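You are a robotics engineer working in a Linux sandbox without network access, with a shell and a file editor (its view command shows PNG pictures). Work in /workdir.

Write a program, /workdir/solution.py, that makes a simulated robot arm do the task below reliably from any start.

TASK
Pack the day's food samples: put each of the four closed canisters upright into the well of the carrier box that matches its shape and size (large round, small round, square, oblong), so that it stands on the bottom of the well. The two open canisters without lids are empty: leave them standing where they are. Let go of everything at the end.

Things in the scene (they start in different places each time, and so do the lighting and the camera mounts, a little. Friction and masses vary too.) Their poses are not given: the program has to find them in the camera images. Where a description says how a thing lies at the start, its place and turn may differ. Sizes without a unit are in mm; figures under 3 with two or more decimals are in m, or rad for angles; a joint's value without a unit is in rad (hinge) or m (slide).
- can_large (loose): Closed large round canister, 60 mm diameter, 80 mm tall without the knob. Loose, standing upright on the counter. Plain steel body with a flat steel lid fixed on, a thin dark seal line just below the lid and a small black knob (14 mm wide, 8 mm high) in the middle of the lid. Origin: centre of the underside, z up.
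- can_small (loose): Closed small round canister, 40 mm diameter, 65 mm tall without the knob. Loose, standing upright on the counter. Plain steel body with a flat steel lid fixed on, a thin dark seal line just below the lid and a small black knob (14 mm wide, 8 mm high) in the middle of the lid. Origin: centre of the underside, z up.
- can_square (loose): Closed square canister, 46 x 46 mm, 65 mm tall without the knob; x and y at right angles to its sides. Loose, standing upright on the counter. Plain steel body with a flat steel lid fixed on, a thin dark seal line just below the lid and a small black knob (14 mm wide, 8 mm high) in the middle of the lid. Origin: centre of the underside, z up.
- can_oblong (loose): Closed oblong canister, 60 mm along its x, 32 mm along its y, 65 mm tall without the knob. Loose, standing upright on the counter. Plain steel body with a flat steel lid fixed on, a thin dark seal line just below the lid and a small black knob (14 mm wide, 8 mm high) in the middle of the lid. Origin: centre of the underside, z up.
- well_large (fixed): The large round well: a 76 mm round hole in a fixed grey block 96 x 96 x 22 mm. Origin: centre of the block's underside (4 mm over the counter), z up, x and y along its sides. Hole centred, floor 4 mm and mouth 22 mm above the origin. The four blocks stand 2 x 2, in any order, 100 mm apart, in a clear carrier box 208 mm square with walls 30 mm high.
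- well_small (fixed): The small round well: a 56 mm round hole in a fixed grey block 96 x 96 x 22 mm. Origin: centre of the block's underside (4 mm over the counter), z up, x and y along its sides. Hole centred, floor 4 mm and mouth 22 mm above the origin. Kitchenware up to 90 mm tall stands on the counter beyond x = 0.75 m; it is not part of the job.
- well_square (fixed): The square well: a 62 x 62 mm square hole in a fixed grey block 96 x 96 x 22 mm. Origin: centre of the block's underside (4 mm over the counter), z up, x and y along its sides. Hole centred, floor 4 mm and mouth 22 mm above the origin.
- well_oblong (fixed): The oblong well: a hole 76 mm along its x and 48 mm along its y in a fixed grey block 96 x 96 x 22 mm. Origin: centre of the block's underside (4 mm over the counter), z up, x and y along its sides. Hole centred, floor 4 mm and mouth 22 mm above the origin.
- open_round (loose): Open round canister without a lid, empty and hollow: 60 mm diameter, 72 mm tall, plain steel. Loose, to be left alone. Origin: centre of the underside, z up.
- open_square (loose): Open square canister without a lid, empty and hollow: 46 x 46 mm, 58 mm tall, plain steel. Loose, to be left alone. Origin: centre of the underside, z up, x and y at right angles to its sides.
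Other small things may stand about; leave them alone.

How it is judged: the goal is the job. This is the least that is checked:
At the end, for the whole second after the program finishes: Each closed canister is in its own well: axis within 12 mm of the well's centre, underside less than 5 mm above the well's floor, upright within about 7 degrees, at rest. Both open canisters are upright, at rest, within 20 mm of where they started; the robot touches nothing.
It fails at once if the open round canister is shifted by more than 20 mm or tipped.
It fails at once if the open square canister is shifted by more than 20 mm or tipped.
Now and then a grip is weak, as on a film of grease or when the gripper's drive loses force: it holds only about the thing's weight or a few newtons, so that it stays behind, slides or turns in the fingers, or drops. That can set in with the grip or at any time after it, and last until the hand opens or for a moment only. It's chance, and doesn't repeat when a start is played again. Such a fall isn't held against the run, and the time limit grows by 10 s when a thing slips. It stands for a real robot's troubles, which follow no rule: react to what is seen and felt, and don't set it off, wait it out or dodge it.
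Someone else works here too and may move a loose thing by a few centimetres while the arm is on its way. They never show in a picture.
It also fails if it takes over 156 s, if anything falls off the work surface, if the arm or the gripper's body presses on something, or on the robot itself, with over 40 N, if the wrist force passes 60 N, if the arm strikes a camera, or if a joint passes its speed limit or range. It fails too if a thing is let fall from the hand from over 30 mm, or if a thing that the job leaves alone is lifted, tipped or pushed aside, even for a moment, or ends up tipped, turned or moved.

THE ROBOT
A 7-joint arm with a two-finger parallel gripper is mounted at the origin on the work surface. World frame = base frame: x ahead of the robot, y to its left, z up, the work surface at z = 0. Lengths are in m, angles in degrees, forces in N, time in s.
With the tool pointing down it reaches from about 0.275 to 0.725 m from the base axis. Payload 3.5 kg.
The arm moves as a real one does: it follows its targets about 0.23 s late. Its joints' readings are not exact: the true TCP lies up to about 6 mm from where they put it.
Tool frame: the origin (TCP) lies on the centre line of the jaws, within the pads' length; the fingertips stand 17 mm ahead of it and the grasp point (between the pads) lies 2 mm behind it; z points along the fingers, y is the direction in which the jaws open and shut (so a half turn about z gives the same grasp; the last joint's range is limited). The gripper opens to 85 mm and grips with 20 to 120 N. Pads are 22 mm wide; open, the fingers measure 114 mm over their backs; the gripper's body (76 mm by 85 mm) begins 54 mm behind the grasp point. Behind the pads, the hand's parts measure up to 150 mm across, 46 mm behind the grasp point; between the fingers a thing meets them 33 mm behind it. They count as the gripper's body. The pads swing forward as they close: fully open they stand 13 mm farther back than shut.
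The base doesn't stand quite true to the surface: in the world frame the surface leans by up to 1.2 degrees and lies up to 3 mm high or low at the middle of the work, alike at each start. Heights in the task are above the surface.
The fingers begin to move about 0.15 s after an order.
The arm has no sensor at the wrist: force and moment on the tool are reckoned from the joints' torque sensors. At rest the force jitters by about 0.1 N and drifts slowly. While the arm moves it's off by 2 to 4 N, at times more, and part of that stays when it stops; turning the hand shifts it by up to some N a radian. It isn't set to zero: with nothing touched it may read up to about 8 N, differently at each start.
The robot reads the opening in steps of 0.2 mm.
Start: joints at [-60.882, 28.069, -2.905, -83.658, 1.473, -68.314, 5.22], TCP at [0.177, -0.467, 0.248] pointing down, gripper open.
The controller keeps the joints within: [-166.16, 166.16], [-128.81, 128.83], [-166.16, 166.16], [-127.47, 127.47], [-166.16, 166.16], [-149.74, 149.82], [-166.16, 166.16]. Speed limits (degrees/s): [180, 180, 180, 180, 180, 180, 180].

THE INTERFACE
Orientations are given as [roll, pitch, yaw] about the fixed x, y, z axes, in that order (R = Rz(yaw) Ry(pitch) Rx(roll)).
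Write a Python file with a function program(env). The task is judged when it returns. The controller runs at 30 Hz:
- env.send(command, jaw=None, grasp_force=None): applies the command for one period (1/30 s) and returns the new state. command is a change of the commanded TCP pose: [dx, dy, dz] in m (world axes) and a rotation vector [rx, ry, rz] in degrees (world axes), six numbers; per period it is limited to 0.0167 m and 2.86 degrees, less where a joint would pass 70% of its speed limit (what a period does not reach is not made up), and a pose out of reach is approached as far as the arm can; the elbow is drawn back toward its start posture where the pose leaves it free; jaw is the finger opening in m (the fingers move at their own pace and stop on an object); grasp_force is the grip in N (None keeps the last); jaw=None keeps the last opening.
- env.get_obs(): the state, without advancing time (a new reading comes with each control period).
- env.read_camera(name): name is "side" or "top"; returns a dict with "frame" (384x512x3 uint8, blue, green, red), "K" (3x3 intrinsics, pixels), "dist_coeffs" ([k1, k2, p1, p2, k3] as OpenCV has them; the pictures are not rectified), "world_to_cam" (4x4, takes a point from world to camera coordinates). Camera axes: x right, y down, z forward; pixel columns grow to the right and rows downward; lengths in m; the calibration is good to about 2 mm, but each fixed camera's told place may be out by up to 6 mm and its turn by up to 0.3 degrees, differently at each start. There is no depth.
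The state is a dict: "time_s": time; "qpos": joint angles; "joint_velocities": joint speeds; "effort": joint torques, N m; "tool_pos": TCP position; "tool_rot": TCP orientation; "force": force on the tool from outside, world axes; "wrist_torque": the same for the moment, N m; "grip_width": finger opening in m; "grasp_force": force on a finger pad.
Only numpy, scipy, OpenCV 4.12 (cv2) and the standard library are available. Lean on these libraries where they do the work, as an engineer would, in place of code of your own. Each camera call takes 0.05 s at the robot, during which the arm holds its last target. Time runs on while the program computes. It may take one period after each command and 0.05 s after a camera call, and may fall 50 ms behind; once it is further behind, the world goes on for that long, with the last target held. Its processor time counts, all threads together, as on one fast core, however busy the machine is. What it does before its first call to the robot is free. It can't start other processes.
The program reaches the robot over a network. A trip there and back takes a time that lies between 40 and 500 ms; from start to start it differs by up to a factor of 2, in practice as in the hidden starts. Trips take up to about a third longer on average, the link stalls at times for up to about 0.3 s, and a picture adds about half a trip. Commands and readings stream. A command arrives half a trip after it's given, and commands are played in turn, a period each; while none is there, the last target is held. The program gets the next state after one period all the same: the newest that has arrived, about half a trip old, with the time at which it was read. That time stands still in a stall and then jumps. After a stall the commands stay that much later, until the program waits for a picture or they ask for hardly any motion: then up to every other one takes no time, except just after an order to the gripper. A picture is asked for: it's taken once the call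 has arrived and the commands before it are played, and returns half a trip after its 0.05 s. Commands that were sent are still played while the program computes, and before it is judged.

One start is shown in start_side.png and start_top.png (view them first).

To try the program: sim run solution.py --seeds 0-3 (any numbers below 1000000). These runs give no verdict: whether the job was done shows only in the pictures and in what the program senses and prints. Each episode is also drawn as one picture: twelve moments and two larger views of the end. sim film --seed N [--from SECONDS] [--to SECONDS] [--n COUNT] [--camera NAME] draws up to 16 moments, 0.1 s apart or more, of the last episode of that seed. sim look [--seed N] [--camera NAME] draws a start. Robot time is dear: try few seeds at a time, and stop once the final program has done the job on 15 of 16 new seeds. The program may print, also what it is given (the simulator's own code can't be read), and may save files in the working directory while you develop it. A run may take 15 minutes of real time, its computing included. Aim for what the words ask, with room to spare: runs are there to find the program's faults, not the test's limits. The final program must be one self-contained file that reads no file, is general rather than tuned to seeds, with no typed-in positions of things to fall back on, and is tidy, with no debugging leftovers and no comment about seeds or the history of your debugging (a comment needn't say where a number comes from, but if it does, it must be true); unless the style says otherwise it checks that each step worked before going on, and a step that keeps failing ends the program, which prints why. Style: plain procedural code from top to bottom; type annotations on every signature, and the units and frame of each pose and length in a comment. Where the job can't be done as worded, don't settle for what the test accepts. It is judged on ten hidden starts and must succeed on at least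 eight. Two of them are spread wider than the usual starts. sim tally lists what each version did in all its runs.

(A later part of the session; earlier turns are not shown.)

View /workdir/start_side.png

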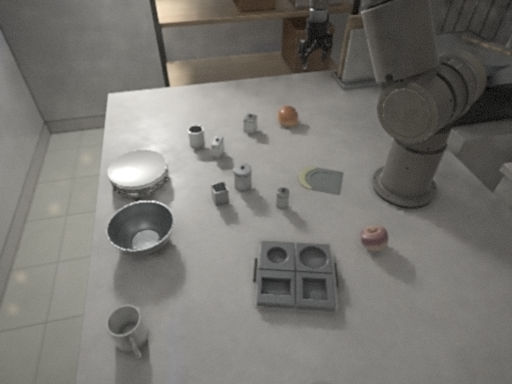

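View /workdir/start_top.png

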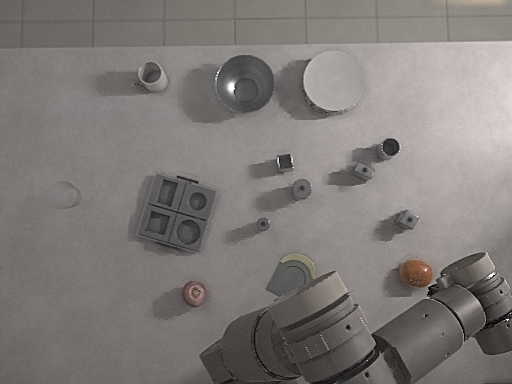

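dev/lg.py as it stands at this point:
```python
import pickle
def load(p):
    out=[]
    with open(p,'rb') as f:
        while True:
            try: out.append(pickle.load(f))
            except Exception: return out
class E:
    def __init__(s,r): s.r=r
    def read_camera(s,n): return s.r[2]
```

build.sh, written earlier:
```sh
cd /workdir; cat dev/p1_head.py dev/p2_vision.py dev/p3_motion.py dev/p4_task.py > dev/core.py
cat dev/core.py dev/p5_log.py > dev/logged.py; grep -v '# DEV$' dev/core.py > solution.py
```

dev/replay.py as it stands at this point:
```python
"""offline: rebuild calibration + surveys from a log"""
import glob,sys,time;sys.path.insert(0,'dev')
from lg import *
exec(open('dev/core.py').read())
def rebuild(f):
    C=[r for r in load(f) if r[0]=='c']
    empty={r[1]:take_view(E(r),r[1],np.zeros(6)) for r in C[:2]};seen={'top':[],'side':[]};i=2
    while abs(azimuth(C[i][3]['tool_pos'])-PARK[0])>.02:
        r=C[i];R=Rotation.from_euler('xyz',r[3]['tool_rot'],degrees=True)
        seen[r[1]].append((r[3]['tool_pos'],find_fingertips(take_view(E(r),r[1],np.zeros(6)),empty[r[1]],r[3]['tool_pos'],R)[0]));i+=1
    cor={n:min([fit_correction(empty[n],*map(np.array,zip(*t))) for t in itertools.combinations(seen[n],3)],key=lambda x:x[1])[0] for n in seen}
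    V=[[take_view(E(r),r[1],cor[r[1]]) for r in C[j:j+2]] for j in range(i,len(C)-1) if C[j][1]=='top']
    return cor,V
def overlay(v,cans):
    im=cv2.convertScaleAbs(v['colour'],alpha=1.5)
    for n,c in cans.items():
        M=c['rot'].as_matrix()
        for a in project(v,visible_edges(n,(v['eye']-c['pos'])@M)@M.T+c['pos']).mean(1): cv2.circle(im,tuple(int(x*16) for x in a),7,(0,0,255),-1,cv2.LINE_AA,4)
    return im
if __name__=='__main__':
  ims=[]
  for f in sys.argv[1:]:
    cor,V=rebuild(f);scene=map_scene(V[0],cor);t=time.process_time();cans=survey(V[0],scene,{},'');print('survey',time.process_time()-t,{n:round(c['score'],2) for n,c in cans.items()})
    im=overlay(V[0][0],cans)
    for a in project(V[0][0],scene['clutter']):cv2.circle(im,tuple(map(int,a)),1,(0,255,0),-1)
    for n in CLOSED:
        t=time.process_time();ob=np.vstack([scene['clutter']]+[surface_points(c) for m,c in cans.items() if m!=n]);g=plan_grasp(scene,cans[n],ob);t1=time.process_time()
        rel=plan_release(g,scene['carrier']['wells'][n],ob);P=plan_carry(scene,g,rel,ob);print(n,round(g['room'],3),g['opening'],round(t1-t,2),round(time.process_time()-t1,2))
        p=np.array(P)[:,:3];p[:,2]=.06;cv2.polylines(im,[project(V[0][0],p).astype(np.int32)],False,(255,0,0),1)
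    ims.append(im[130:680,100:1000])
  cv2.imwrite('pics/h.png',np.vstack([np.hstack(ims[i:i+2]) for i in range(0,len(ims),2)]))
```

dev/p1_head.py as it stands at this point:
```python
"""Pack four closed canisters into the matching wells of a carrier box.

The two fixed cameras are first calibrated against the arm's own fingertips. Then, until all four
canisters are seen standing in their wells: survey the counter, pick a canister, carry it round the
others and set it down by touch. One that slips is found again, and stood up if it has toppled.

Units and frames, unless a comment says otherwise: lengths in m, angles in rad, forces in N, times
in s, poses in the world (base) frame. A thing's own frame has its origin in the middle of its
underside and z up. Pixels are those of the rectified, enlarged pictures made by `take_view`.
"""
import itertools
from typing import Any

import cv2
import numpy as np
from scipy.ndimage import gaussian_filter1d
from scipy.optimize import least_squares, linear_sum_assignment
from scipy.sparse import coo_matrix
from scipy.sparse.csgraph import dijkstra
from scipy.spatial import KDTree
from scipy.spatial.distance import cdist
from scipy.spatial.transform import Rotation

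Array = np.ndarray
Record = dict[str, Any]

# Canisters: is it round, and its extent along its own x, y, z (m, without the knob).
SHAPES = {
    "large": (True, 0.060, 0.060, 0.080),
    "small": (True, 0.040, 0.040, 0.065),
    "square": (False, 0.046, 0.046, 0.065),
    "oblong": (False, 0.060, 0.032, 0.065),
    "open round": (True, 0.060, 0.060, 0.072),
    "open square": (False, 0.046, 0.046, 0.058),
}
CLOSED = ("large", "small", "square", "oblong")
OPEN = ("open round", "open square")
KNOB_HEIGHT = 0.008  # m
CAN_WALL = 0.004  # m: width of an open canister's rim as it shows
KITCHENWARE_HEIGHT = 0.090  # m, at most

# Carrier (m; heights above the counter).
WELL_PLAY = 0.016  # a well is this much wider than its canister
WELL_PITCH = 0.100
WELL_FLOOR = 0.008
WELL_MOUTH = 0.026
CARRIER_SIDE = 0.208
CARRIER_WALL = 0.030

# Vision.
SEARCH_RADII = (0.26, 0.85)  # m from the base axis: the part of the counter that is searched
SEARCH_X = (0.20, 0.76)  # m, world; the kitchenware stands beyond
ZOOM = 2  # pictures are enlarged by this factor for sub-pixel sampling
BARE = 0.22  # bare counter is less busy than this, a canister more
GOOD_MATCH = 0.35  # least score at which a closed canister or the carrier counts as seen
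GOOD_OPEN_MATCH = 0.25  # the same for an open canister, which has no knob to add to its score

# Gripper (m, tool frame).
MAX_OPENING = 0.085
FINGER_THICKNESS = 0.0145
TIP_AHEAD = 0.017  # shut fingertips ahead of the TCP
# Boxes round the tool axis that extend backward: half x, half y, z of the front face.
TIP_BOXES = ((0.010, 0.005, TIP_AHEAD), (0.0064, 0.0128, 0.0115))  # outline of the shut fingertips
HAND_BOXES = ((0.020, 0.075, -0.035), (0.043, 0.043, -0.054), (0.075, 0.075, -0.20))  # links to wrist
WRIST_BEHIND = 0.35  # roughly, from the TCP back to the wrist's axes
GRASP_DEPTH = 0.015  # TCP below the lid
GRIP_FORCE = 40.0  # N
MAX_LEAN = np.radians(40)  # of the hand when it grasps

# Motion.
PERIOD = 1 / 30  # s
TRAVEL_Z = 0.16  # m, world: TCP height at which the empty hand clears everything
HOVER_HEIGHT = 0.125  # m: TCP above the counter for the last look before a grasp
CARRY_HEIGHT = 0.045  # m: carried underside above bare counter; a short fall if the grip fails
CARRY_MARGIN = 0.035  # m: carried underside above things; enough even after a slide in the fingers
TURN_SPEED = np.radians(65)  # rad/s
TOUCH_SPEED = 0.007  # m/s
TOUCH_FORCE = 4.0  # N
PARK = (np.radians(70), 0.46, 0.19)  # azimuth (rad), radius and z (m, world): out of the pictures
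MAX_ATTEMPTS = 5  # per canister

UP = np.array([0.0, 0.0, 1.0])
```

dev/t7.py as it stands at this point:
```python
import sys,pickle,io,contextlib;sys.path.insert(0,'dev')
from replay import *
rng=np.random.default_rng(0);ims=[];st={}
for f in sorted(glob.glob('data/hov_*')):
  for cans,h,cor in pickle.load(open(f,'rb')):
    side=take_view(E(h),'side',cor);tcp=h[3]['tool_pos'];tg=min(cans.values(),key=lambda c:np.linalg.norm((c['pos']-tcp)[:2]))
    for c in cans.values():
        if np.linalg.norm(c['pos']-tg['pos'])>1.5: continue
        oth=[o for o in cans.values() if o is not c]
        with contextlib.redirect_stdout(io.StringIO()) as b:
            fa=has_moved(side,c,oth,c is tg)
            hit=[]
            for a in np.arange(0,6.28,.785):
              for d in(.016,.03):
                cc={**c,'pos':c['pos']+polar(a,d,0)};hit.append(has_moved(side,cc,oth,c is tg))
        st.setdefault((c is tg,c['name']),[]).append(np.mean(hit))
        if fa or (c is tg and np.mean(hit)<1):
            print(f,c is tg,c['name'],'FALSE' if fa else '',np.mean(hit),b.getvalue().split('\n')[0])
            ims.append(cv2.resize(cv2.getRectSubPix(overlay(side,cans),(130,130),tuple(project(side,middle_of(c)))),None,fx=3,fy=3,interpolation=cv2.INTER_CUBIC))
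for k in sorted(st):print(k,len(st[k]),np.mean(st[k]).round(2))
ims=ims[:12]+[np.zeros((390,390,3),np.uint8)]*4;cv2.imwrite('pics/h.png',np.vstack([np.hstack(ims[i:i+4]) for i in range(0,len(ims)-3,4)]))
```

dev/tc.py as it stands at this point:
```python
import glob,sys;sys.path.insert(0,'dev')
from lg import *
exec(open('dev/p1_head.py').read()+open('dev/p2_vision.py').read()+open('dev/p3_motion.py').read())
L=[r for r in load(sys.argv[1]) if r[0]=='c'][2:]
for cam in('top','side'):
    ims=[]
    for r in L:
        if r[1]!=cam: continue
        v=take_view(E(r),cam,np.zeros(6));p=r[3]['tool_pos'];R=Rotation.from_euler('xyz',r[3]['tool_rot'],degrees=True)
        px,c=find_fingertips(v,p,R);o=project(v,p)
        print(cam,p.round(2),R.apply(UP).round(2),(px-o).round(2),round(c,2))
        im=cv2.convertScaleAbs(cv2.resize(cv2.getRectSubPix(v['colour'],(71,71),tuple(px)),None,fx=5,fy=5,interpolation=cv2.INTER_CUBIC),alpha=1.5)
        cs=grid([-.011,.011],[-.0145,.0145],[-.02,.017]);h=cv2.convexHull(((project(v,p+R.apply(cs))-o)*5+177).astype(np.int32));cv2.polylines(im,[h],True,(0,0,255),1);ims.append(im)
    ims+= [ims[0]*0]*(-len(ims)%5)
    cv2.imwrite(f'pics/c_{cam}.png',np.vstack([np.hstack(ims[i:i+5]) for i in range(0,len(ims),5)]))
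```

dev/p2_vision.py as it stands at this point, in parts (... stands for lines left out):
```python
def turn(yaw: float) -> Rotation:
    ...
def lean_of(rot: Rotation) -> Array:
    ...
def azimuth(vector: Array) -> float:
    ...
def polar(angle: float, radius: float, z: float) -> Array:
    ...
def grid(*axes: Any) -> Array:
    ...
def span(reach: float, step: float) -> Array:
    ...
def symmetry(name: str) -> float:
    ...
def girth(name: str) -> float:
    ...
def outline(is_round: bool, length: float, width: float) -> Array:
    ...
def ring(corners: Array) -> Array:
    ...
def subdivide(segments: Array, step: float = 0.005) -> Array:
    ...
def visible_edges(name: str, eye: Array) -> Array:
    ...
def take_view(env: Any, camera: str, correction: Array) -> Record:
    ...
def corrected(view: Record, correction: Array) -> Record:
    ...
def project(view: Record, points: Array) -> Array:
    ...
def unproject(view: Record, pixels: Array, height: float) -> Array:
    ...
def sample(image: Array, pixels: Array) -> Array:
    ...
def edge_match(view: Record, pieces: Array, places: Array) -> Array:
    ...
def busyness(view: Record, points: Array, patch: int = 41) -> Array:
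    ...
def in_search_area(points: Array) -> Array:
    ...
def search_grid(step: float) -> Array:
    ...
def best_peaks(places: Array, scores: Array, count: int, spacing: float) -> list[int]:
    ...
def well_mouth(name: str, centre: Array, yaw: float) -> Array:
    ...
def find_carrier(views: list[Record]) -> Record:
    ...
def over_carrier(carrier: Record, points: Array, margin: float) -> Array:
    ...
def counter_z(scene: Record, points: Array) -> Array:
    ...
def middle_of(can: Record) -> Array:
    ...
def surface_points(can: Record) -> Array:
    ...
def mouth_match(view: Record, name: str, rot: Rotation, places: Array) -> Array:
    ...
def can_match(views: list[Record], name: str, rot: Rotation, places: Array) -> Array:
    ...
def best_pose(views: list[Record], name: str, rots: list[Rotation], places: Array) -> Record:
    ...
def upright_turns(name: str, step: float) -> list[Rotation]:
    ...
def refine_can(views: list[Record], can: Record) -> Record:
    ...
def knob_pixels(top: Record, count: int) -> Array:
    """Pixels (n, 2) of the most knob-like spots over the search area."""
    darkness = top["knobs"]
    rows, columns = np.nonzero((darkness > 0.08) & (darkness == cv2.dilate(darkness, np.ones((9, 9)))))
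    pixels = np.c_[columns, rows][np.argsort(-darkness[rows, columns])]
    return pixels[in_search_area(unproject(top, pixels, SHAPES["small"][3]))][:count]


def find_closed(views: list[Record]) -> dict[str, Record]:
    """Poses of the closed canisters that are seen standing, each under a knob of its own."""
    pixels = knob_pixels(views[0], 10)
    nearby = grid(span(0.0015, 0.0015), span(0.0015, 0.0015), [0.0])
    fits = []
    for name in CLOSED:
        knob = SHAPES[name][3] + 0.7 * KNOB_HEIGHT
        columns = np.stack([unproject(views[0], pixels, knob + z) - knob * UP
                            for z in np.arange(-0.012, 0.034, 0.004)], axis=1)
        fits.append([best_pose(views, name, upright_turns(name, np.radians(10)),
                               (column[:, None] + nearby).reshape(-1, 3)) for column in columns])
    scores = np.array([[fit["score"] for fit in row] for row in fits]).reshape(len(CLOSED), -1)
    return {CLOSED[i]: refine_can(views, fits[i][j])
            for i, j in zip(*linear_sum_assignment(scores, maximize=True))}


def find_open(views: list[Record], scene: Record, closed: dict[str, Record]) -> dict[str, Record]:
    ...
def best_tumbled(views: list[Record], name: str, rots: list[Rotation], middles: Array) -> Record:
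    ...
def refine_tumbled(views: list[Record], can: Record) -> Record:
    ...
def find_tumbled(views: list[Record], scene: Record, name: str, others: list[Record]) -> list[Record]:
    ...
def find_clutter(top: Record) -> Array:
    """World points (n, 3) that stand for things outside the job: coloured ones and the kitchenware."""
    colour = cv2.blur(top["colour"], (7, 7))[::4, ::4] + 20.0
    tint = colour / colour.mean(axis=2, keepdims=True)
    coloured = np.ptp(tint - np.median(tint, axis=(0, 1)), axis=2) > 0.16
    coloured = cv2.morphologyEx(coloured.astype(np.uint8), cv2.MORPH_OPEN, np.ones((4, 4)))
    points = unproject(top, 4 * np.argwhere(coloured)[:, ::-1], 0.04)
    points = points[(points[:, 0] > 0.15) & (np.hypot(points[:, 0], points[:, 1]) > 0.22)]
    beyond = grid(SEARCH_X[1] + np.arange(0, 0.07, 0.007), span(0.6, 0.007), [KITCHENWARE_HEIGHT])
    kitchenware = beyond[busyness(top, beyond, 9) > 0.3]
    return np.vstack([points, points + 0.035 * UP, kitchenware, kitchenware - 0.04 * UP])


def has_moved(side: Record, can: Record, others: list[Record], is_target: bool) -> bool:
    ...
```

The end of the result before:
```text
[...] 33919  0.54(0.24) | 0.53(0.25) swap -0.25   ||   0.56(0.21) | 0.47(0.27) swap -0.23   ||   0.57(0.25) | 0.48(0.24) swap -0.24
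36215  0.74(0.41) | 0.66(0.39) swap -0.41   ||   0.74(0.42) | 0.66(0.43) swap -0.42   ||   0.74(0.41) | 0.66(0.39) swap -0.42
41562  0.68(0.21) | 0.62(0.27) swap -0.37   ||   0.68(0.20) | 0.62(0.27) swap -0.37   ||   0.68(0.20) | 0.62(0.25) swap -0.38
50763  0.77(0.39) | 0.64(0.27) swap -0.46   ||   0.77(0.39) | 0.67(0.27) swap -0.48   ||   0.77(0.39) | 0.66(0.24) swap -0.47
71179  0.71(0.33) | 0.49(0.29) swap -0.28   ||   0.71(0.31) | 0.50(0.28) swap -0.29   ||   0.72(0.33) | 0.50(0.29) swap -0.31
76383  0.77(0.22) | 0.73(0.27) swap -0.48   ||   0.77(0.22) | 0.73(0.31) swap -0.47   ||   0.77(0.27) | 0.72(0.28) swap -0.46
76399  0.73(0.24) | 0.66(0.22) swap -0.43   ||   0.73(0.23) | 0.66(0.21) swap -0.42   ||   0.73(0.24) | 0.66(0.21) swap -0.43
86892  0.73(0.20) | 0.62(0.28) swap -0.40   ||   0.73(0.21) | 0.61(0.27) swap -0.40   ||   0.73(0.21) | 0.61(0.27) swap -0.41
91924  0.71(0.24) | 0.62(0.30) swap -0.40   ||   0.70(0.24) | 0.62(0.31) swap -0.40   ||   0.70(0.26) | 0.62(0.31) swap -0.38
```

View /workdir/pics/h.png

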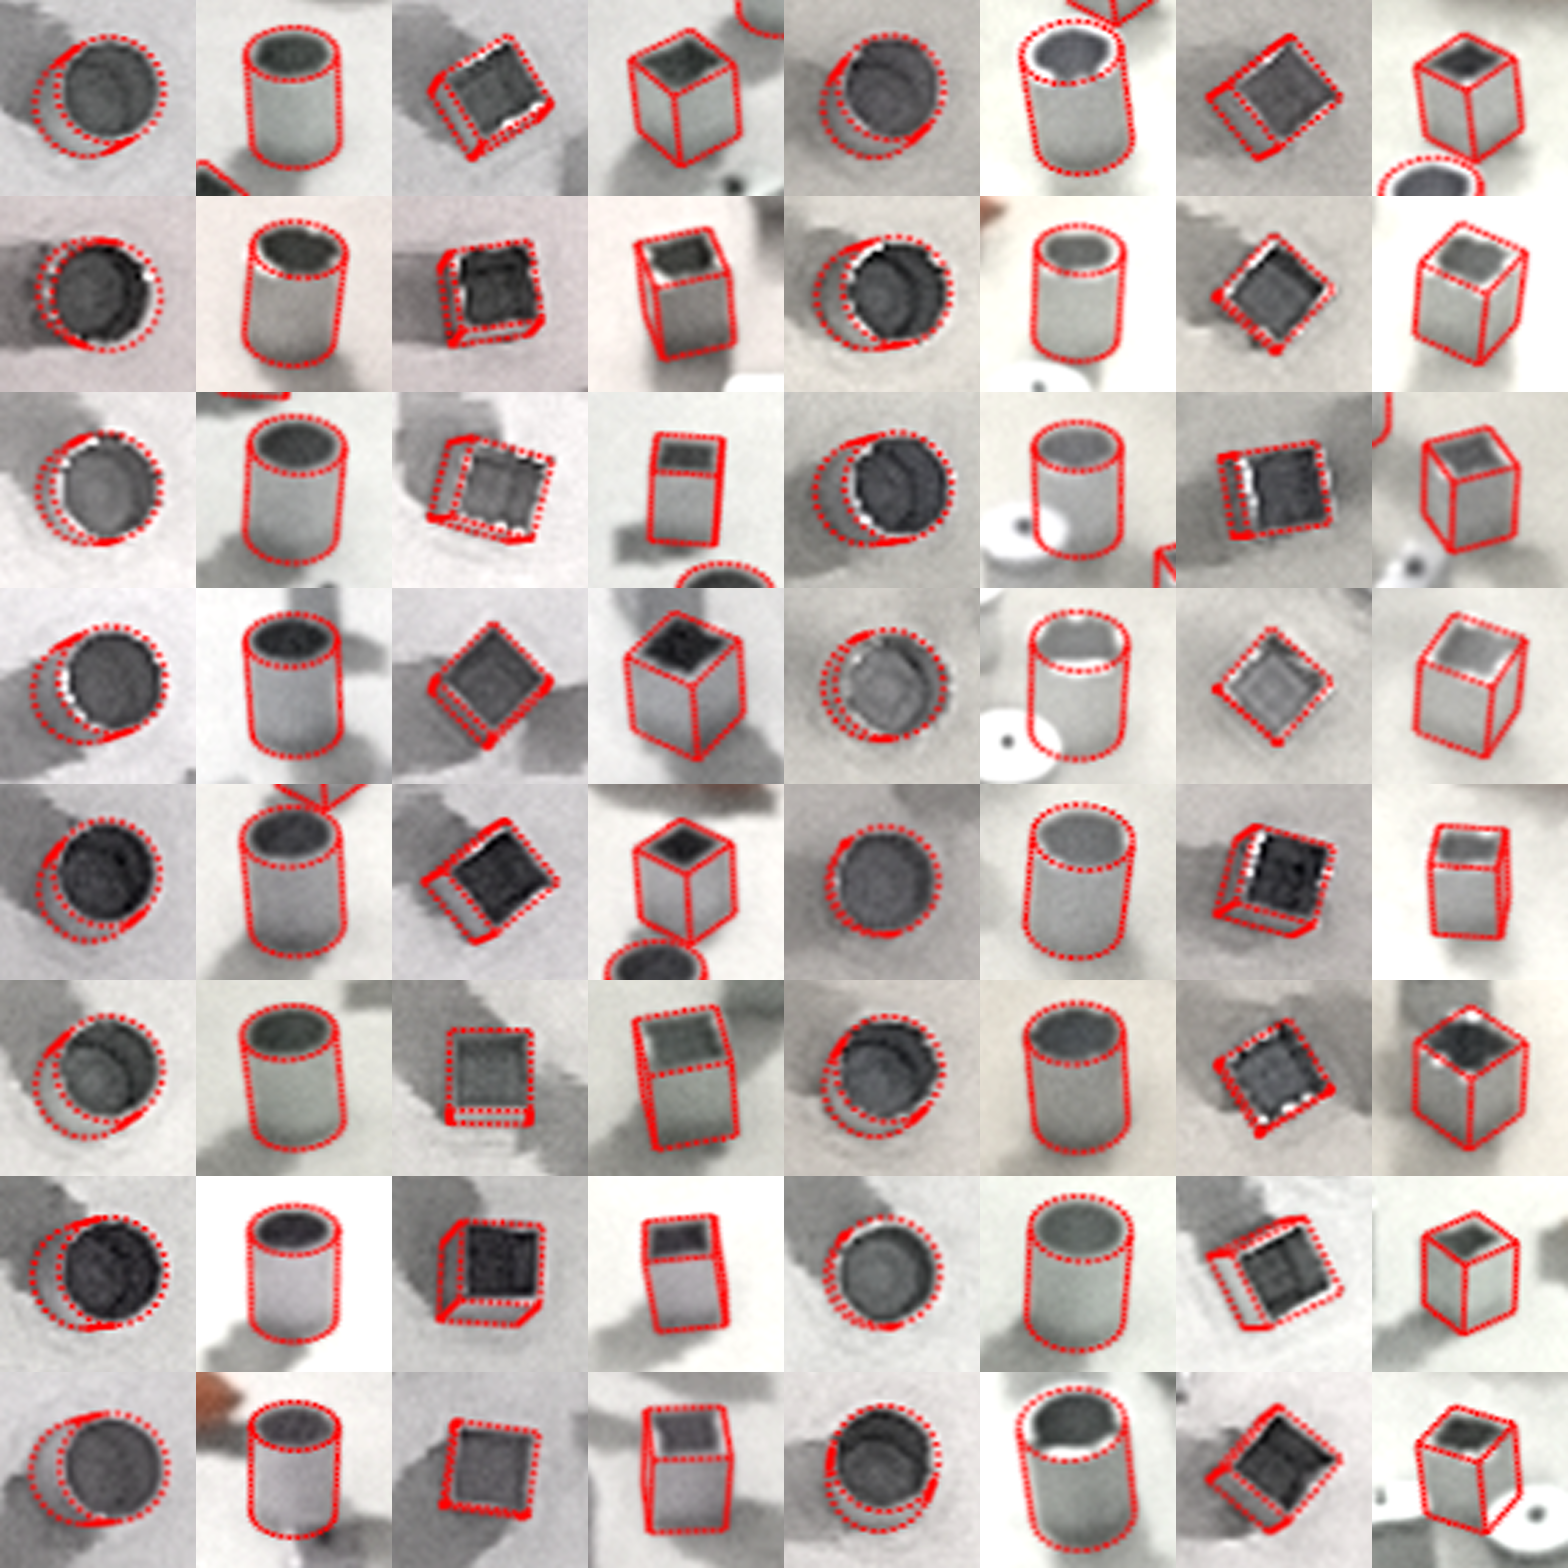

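```bash
cd /workdir; sed -i '/^GOOD_OPEN_MATCH/d; s/GOOD_MATCH = 0.35  # least score at which a closed canister or the carrier/GOOD_MATCH = 0.33  # least score at which a canister or the carrier/' dev/p1_head.py; sed -i 's/GOOD_OPEN_MATCH/GOOD_MATCH/' dev/p4_task.py; sh dev/build.sh; cat > dev/t12.py <<'E'
import sys,pickle;sys.path.insert(0,'dev')
from lg import *
exec(open('dev/core.py').read())
from multiprocessing import Pool
_l=linear_sum_assignment;M=[]
def linear_sum_assignment(s,maximize):
    P=sorted((sum(s[i,j] for i,j in enumerate(p)),p) for p in itertools.permutations(range(s.shape[1]),4));M.append('%.2f min %.2f ranks %s/%d'%(P[-1][0]-P[-2][0],min(s[i,j] for i,j in enumerate(P[-1][1])),max(P[-1][1]),s.shape[1]));return _l(s,maximize=maximize)
def one(f):
  M.clear()
  for k,(p,cor,car,cl) in enumerate(pickle.load(open(f,'rb'))):
    v=[take_view(E(r),r[1],cor[r[1]]) for r in p]
    if k==0:find_carrier(v)
    find_closed(v)
  return f[8:13]+'  '+'  |  '.join(M)
for r in Pool(4).map(one,sorted(glob.glob('data/sv_*'))):print(r)
E
sed -i 's/^import sys,pickle/import sys,glob,pickle/' dev/t12.py; OMP_NUM_THREADS=1 python3 dev/t12.py; python3 dev/t7.py;  OMP_NUM_THREADS=1 python3 dev/replay.py data/r_* >/dev/null
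```

View /workdir/pics/h.png

```text
05473  1.09 min 1.15 ranks 3/4  |  0.29 min 0.51 ranks 3/10  |  0.26 min 0.51 ranks 3/10  |  0.32 min 0.59 ranks 3/10
11645  1.27 min 1.28 ranks 3/4  |  0.31 min 0.52 ranks 3/10  |  0.30 min 0.51 ranks 3/10  |  0.30 min 0.52 ranks 3/10
16184  1.02 min 1.14 ranks 3/4  |  0.25 min 0.55 ranks 3/10  |  0.27 min 0.54 ranks 3/10  |  0.16 min 0.54 ranks 4/10
16416  1.16 min 1.23 ranks 3/4  |  0.28 min 0.48 ranks 3/10  |  0.29 min 0.48 ranks 4/10  |  0.43 min 0.65 ranks 3/10
27501  1.35 min 1.18 ranks 3/4  |  0.28 min 0.53 ranks 3/10  |  0.28 min 0.52 ranks 3/10  |  0.30 min 0.54 ranks 3/10
27998  1.29 min 1.21 ranks 3/4  |  0.26 min 0.45 ranks 3/10  |  0.20 min 0.45 ranks 3/10  |  0.24 min 0.45 ranks 3/10
32677  1.21 min 1.22 ranks 3/4  |  0.36 min 0.57 ranks 3/10  |  0.33 min 0.56 ranks 3/10  |  0.34 min 0.56 ranks 3/10
33919  1.08 min 1.11 ranks 3/4  |  0.26 min 0.53 ranks 3/10  |  0.18 min 0.52 ranks 3/10  |  0.17 min 0.51 ranks 3/10
36215  1.21 min 1.34 ranks 3/4  |  0.32 min 0.57 ranks 3/10  |  0.32 min 0.57 ranks 3/10  |  0.37 min 0.58 ranks 3/10
41562  1.15 min 1.08 ranks 3/4  |  0.06 min 0.48 ranks 3/10  |  0.08 min 0.48 ranks 3/10  |  0.05 min 0.49 ranks 3/10
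50763  1.23 min 1.35 ranks 3/4  |  0.31 min 0.57 ranks 3/10  |  0.31 min 0.58 ranks 4/10  |  0.32 min 0.58 ranks 4/10
71179  1.16 min 1.13 ranks 3/4  |  0.15 min 0.45 ranks 4/10  |  0.15 min 0.45 ranks 4/10  |  0.11 min 0.45 ranks 3/10
76383  1.21 min 1.30 ranks 3/4  |  0.25 min 0.54 ranks 3/10  |  0.09 min 0.24 ranks 8/10  |  0.25 min 0.52 ranks 3/10
76399  1.29 min 1.23 ranks 3/4  |  0.19 min 0.52 ranks 3/10  |  0.23 min 0.55 ranks 3/10  |  0.23 min 0.54 ranks 3/10
86892  1.00 min 1.22 ranks 3/4  |  0.36 min 0.57 ranks 3/10  |  0.00 min 0.13 ranks 8/10  |  0.35 min 0.58 ranks 4/10
91924  1.34 min 1.22 ranks 3/4  |  0.32 min 0.59 ranks 3/10  |  0.33 min 0.60 ranks 3/10  |  0.01 min 0.24 ranks 6/10
data/hov_36215_9898.pkl False open square FALSE 0.9375   moved? open square 0.19 0.53
(False, 'large') 27 0.64
(False, 'oblong') 28 0.69
(False, 'open round') 36 0.83
(False, 'open square') 36 0.92
(False, 'small') 25 0.8
(False, 'square') 28 0.86
(True, 'large') 9 1.0
(True, 'oblong') 8 1.0
(True, 'small') 11 1.0
(True, 'square') 8 1.0
```

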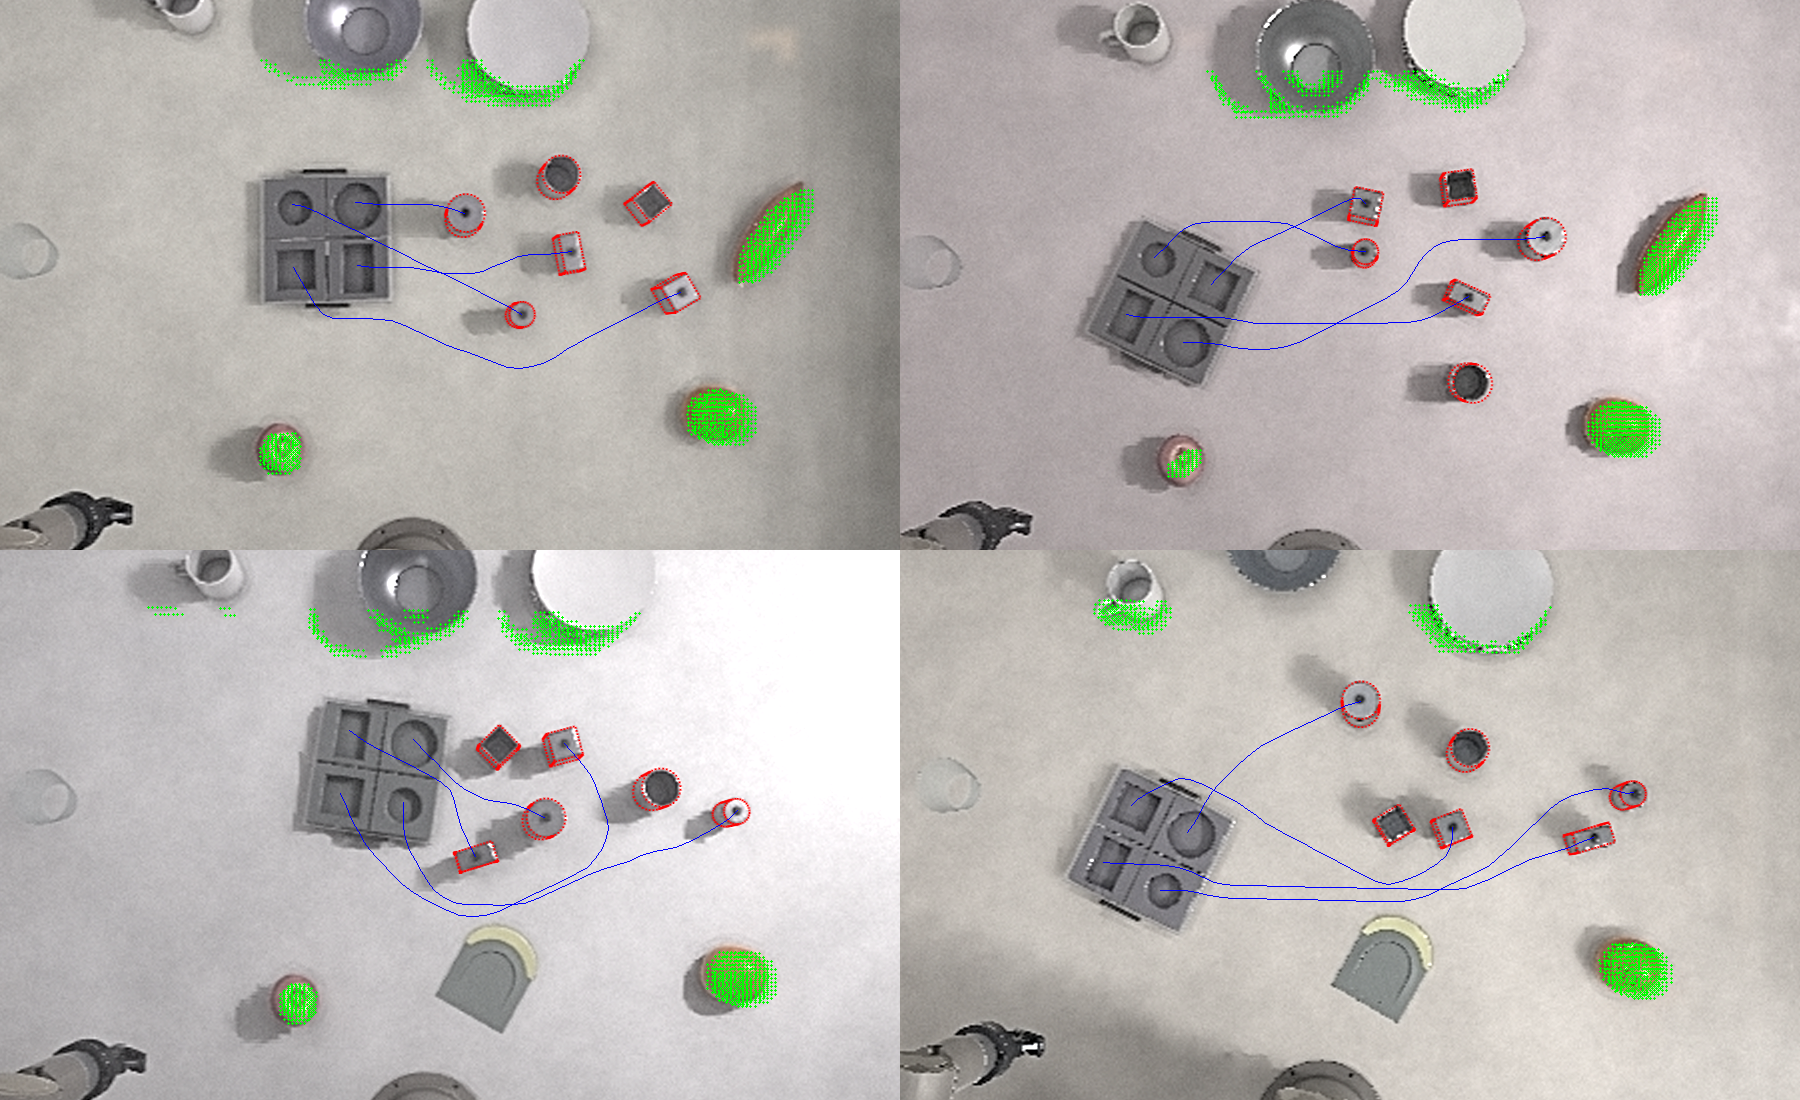

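```bash
cd /workdir; cat > dev/t13.py <<'E'
import sys,pickle;sys.path.insert(0,'dev')
from replay import *
import replay
_l=linear_sum_assignment
def l(s,maximize): print(s.round(2));return _l(s,maximize=maximize)
replay.linear_sum_assignment=l
ims=[]
for k in('41562','71179','33919'):
    p,cor,car,cl=pickle.load(open(glob.glob('data/sv_'+k+'*')[0],'rb'))[2];v=[take_view(E(r),r[1],cor[r[1]]) for r in p]
    print(unproject(v[0],knob_pixels(v[0],10),.07)[:,:2].T.round(2));c=find_closed(v)
    ims.append(np.hstack([cv2.resize(cv2.getRectSubPix(overlay(w,{}),(70,70),tuple(project(w,middle_of(c[n])))),None,fx=3,fy=3,interpolation=cv2.INTER_CUBIC) for n in CLOSED for w in v]))
cv2.imwrite('pics/h.png',np.vstack(ims))
E
python3 dev/t13.py
```

View /workdir/pics/h.png

```text
[[ 0.48  0.33  0.44  0.48  0.53  0.62  0.53  0.44  0.63  0.44]
 [-0.34 -0.37  0.14  0.23  0.18 -0.39  0.15  0.24 -0.37  0.22]]
[[0.63 0.37 0.45 0.38 0.11 0.32 0.09 0.1  0.23 0.09]
 [0.31 0.34 0.68 0.19 0.19 0.36 0.18 0.17 0.21 0.09]
 [0.42 0.49 0.42 0.28 0.2  0.45 0.22 0.17 0.2  0.14]
 [0.48 0.4  0.41 0.62 0.29 0.3  0.17 0.17 0.28 0.14]]
[[ 0.48  0.47  0.46  0.54  0.45  0.76  0.43  0.4   0.41  0.44]
 [-0.2  -0.41  0.22 -0.48  0.34 -0.26  0.26  0.2   0.22  0.29]]
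[[0.39 0.28 0.75 0.19 0.28 0.1  0.08 0.09 0.06 0.02]
 [0.34 0.36 0.39 0.61 0.13 0.16 0.22 0.08 0.12 0.11]
 [0.48 0.43 0.47 0.41 0.19 0.11 0.17 0.15 0.18 0.12]
 [0.39 0.45 0.4  0.41 0.29 0.15 0.18 0.16 0.21 0.18]]
[[ 0.46  0.54  0.57  0.65  0.61  0.22  0.63  0.58  0.56  0.57]
 [-0.31 -0.42 -0.18  0.09  0.16  0.2   0.12  0.14 -0.43  0.08]]
[[0.26 0.34 0.4  0.74 0.07 0.43 0.1  0.09 0.12 0.04]
 [0.59 0.3  0.42 0.42 0.13 0.4  0.13 0.12 0.13 0.04]
 [0.39 0.39 0.58 0.46 0.12 0.32 0.17 0.12 0.15 0.13]
 [0.31 0.51 0.37 0.42 0.16 0.33 0.16 0.15 0.16 0.11]]
```

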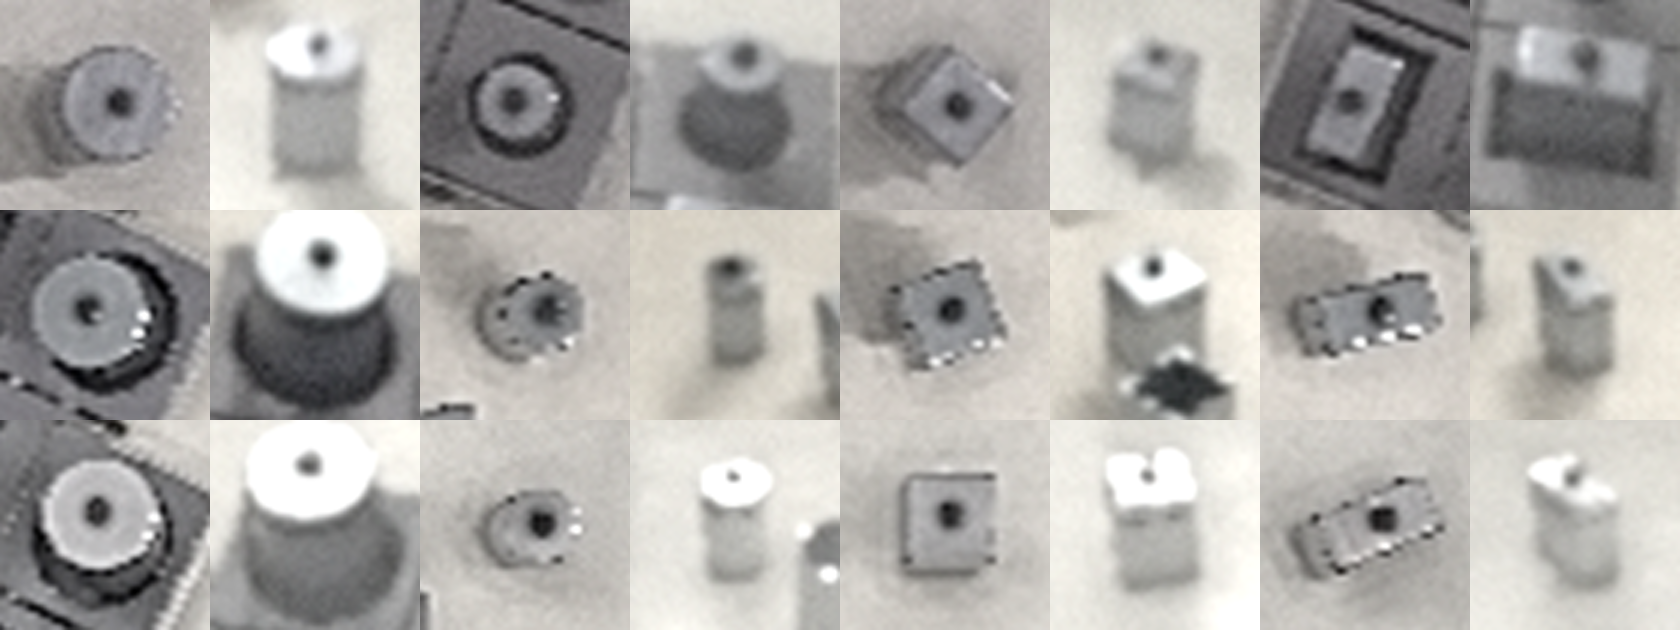

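```bash
cd /workdir; python3 - <<'E'
def rep(s,a,b):
    assert s.count(a)==1,(s.count(a),a);return s.replace(a,b)
s=open('dev/p2_vision.py').read()
s=rep(s,'''def find_closed(''','''def lid_match(view: Record, can: Record) -> float:
    """How well a standing canister's lid shows as an even patch that ends at its outline: -1 to 1."""
    is_round, length, width, height = SHAPES[can["name"]]
    rings = (subdivide(ring(outline(is_round, length + grow, width + grow)), 0.003)[:, 0] + height * UP
             for grow in (-0.007, 0.007))
    inside, outside = (np.log(sample(view["grey"], project(view, can["pos"] + can["rot"].apply(points))[None]) + 20)
                       for points in rings)
    lid = np.median(inside)
    return float(np.tanh(np.abs(outside - lid) / 0.12).mean() - np.tanh(np.abs(inside - lid) / 0.12).mean())


def find_closed(''')
s=rep(s,'''    scores = np.array([[fit["score"] for fit in row] for row in fits]).reshape(len(CLOSED), -1)
    return {CLOSED[i]: refine_can(views, fits[i][j])
            for i, j in zip(*linear_sum_assignment(scores, maximize=True))}
''','''    fits = [[refine_can(views, fit) if fit["score"] > 0.3 else fit for fit in row] for row in fits]
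    scores = np.array([[fit["score"] + 0.3 * sum(lid_match(view, fit) for view in views) for fit in row]
                       for row in fits])
    scores += views[0]["knobs"][pixels[:, 1], pixels[:, 0]].clip(None, 0.3)
    return {CLOSED[i]: fits[i][j] for i, j in zip(*linear_sum_assignment(scores, maximize=True))}
''')
s=s.replace('axis=2) > 0.16','axis=2) > 0.13').replace('knob_pixels(views[0], 10)','knob_pixels(views[0], 8)')
open('dev/p2_vision.py','w').write(s)
E
sh dev/build.sh; time OMP_NUM_THREADS=1 python3 dev/t12.py; sed -i 's/v\[0\],10)/v[0],8)/' dev/t13.py; python3 dev/t13.py
```

```text
05473  1.09 min 1.15 ranks 3/4  |  0.43 min 0.93 ranks 3/8  |  0.43 min 0.94 ranks 3/8  |  0.56 min 1.10 ranks 3/8
11645  1.27 min 1.28 ranks 3/4  |  0.44 min 0.91 ranks 3/8  |  0.40 min 0.91 ranks 3/8  |  0.39 min 0.92 ranks 3/8
16184  1.02 min 1.14 ranks 3/4  |  0.46 min 1.05 ranks 3/8  |  0.59 min 1.05 ranks 3/8  |  0.35 min 1.01 ranks 4/8
16416  1.16 min 1.23 ranks 3/4  |  0.32 min 0.85 ranks 3/8  |  0.31 min 0.86 ranks 4/8  |  0.49 min 1.11 ranks 3/8
27501  1.35 min 1.18 ranks 3/4  |  0.28 min 0.94 ranks 3/8  |  0.31 min 0.97 ranks 3/8  |  0.42 min 0.97 ranks 3/8
27998  1.29 min 1.21 ranks 3/4  |  0.39 min 0.94 ranks 3/8  |  0.23 min 0.88 ranks 3/8  |  0.24 min 0.89 ranks 3/8
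32677  1.21 min 1.22 ranks 3/4  |  0.24 min 0.90 ranks 3/8  |  0.23 min 0.93 ranks 3/8  |  0.17 min 0.88 ranks 3/8
33919  1.08 min 1.11 ranks 3/4  |  0.52 min 0.90 ranks 3/8  |  0.21 min 0.90 ranks 3/8  |  0.18 min 0.87 ranks 3/8
36215  1.21 min 1.34 ranks 3/4  |  0.28 min 1.01 ranks 3/8  |  0.28 min 1.01 ranks 3/8  |  0.39 min 1.05 ranks 3/8
41562  1.15 min 1.08 ranks 3/4  |  0.17 min 0.93 ranks 3/8  |  0.28 min 0.93 ranks 3/8  |  0.26 min 0.93 ranks 3/8
50763  1.23 min 1.35 ranks 3/4  |  0.40 min 1.04 ranks 3/8  |  0.30 min 1.04 ranks 4/8  |  0.33 min 1.05 ranks 4/8
71179  1.16 min 1.13 ranks 3/4  |  0.29 min 0.89 ranks 4/8  |  0.19 min 0.89 ranks 4/8  |  0.18 min 0.89 ranks 3/8
76383  1.21 min 1.30 ranks 3/4  |  0.50 min 1.00 ranks 3/8  |  0.03 min 0.48 ranks 6/8  |  0.57 min 0.97 ranks 3/8
76399  1.29 min 1.23 ranks 3/4  |  0.19 min 0.90 ranks 3/8  |  0.32 min 0.94 ranks 3/8  |  0.25 min 0.92 ranks 3/8
86892  1.00 min 1.22 ranks 3/4  |  0.57 min 1.08 ranks 3/8  |  0.00 min 0.41 ranks 3/8  |  0.58 min 1.09 ranks 4/8
91924  1.34 min 1.22 ranks 3/4  |  0.45 min 1.04 ranks 3/8  |  0.48 min 1.11 ranks 3/8  |  0.07 min 0.52 ranks 3/8
[[ 0.48  0.33  0.44  0.48  0.53  0.62  0.53  0.44]
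 [-0.34 -0.37  0.14  0.23  0.18 -0.39  0.15  0.24]]
[[1.03 0.81 0.85 0.64 0.31 0.51 0.25 0.28]
 [0.61 0.76 1.29 0.63 0.52 0.77 0.4  0.35]
 [0.82 0.93 0.77 0.59 0.4  0.67 0.58 0.3 ]
 [0.83 0.79 0.75 1.24 0.64 0.52 0.4  0.36]]
[[ 0.48  0.47  0.46  0.54  0.45  0.76  0.43  0.4 ]
 [-0.2  -0.41  0.22 -0.48  0.34 -0.26  0.26  0.2 ]]
[[0.76 0.6  1.26 0.47 0.64 0.4  0.42 0.43]
 [0.72 0.69 0.83 1.1  0.43 0.47 0.61 0.4 ]
 [0.91 0.73 1.04 0.82 0.5  0.44 0.57 0.51]
 [0.7  0.89 0.87 0.89 0.72 0.45 0.6  0.49]]
[[ 0.46  0.54  0.57  0.65  0.61  0.22  0.63  0.58]
 [-0.31 -0.42 -0.18  0.09  0.16  0.2   0.12  0.14]]
[[0.49 0.69 0.74 1.39 0.46 0.77 0.45 0.34]
 [1.14 0.61 0.88 0.87 0.46 0.81 0.49 0.35]
 [0.7  0.69 1.08 1.06 0.53 0.69 0.54 0.4 ]
 [0.6  0.87 0.7  0.94 0.58 0.68 0.5  0.36]]

real	0m25.804s
user	1m33.346s
sys	0m3.173s
```

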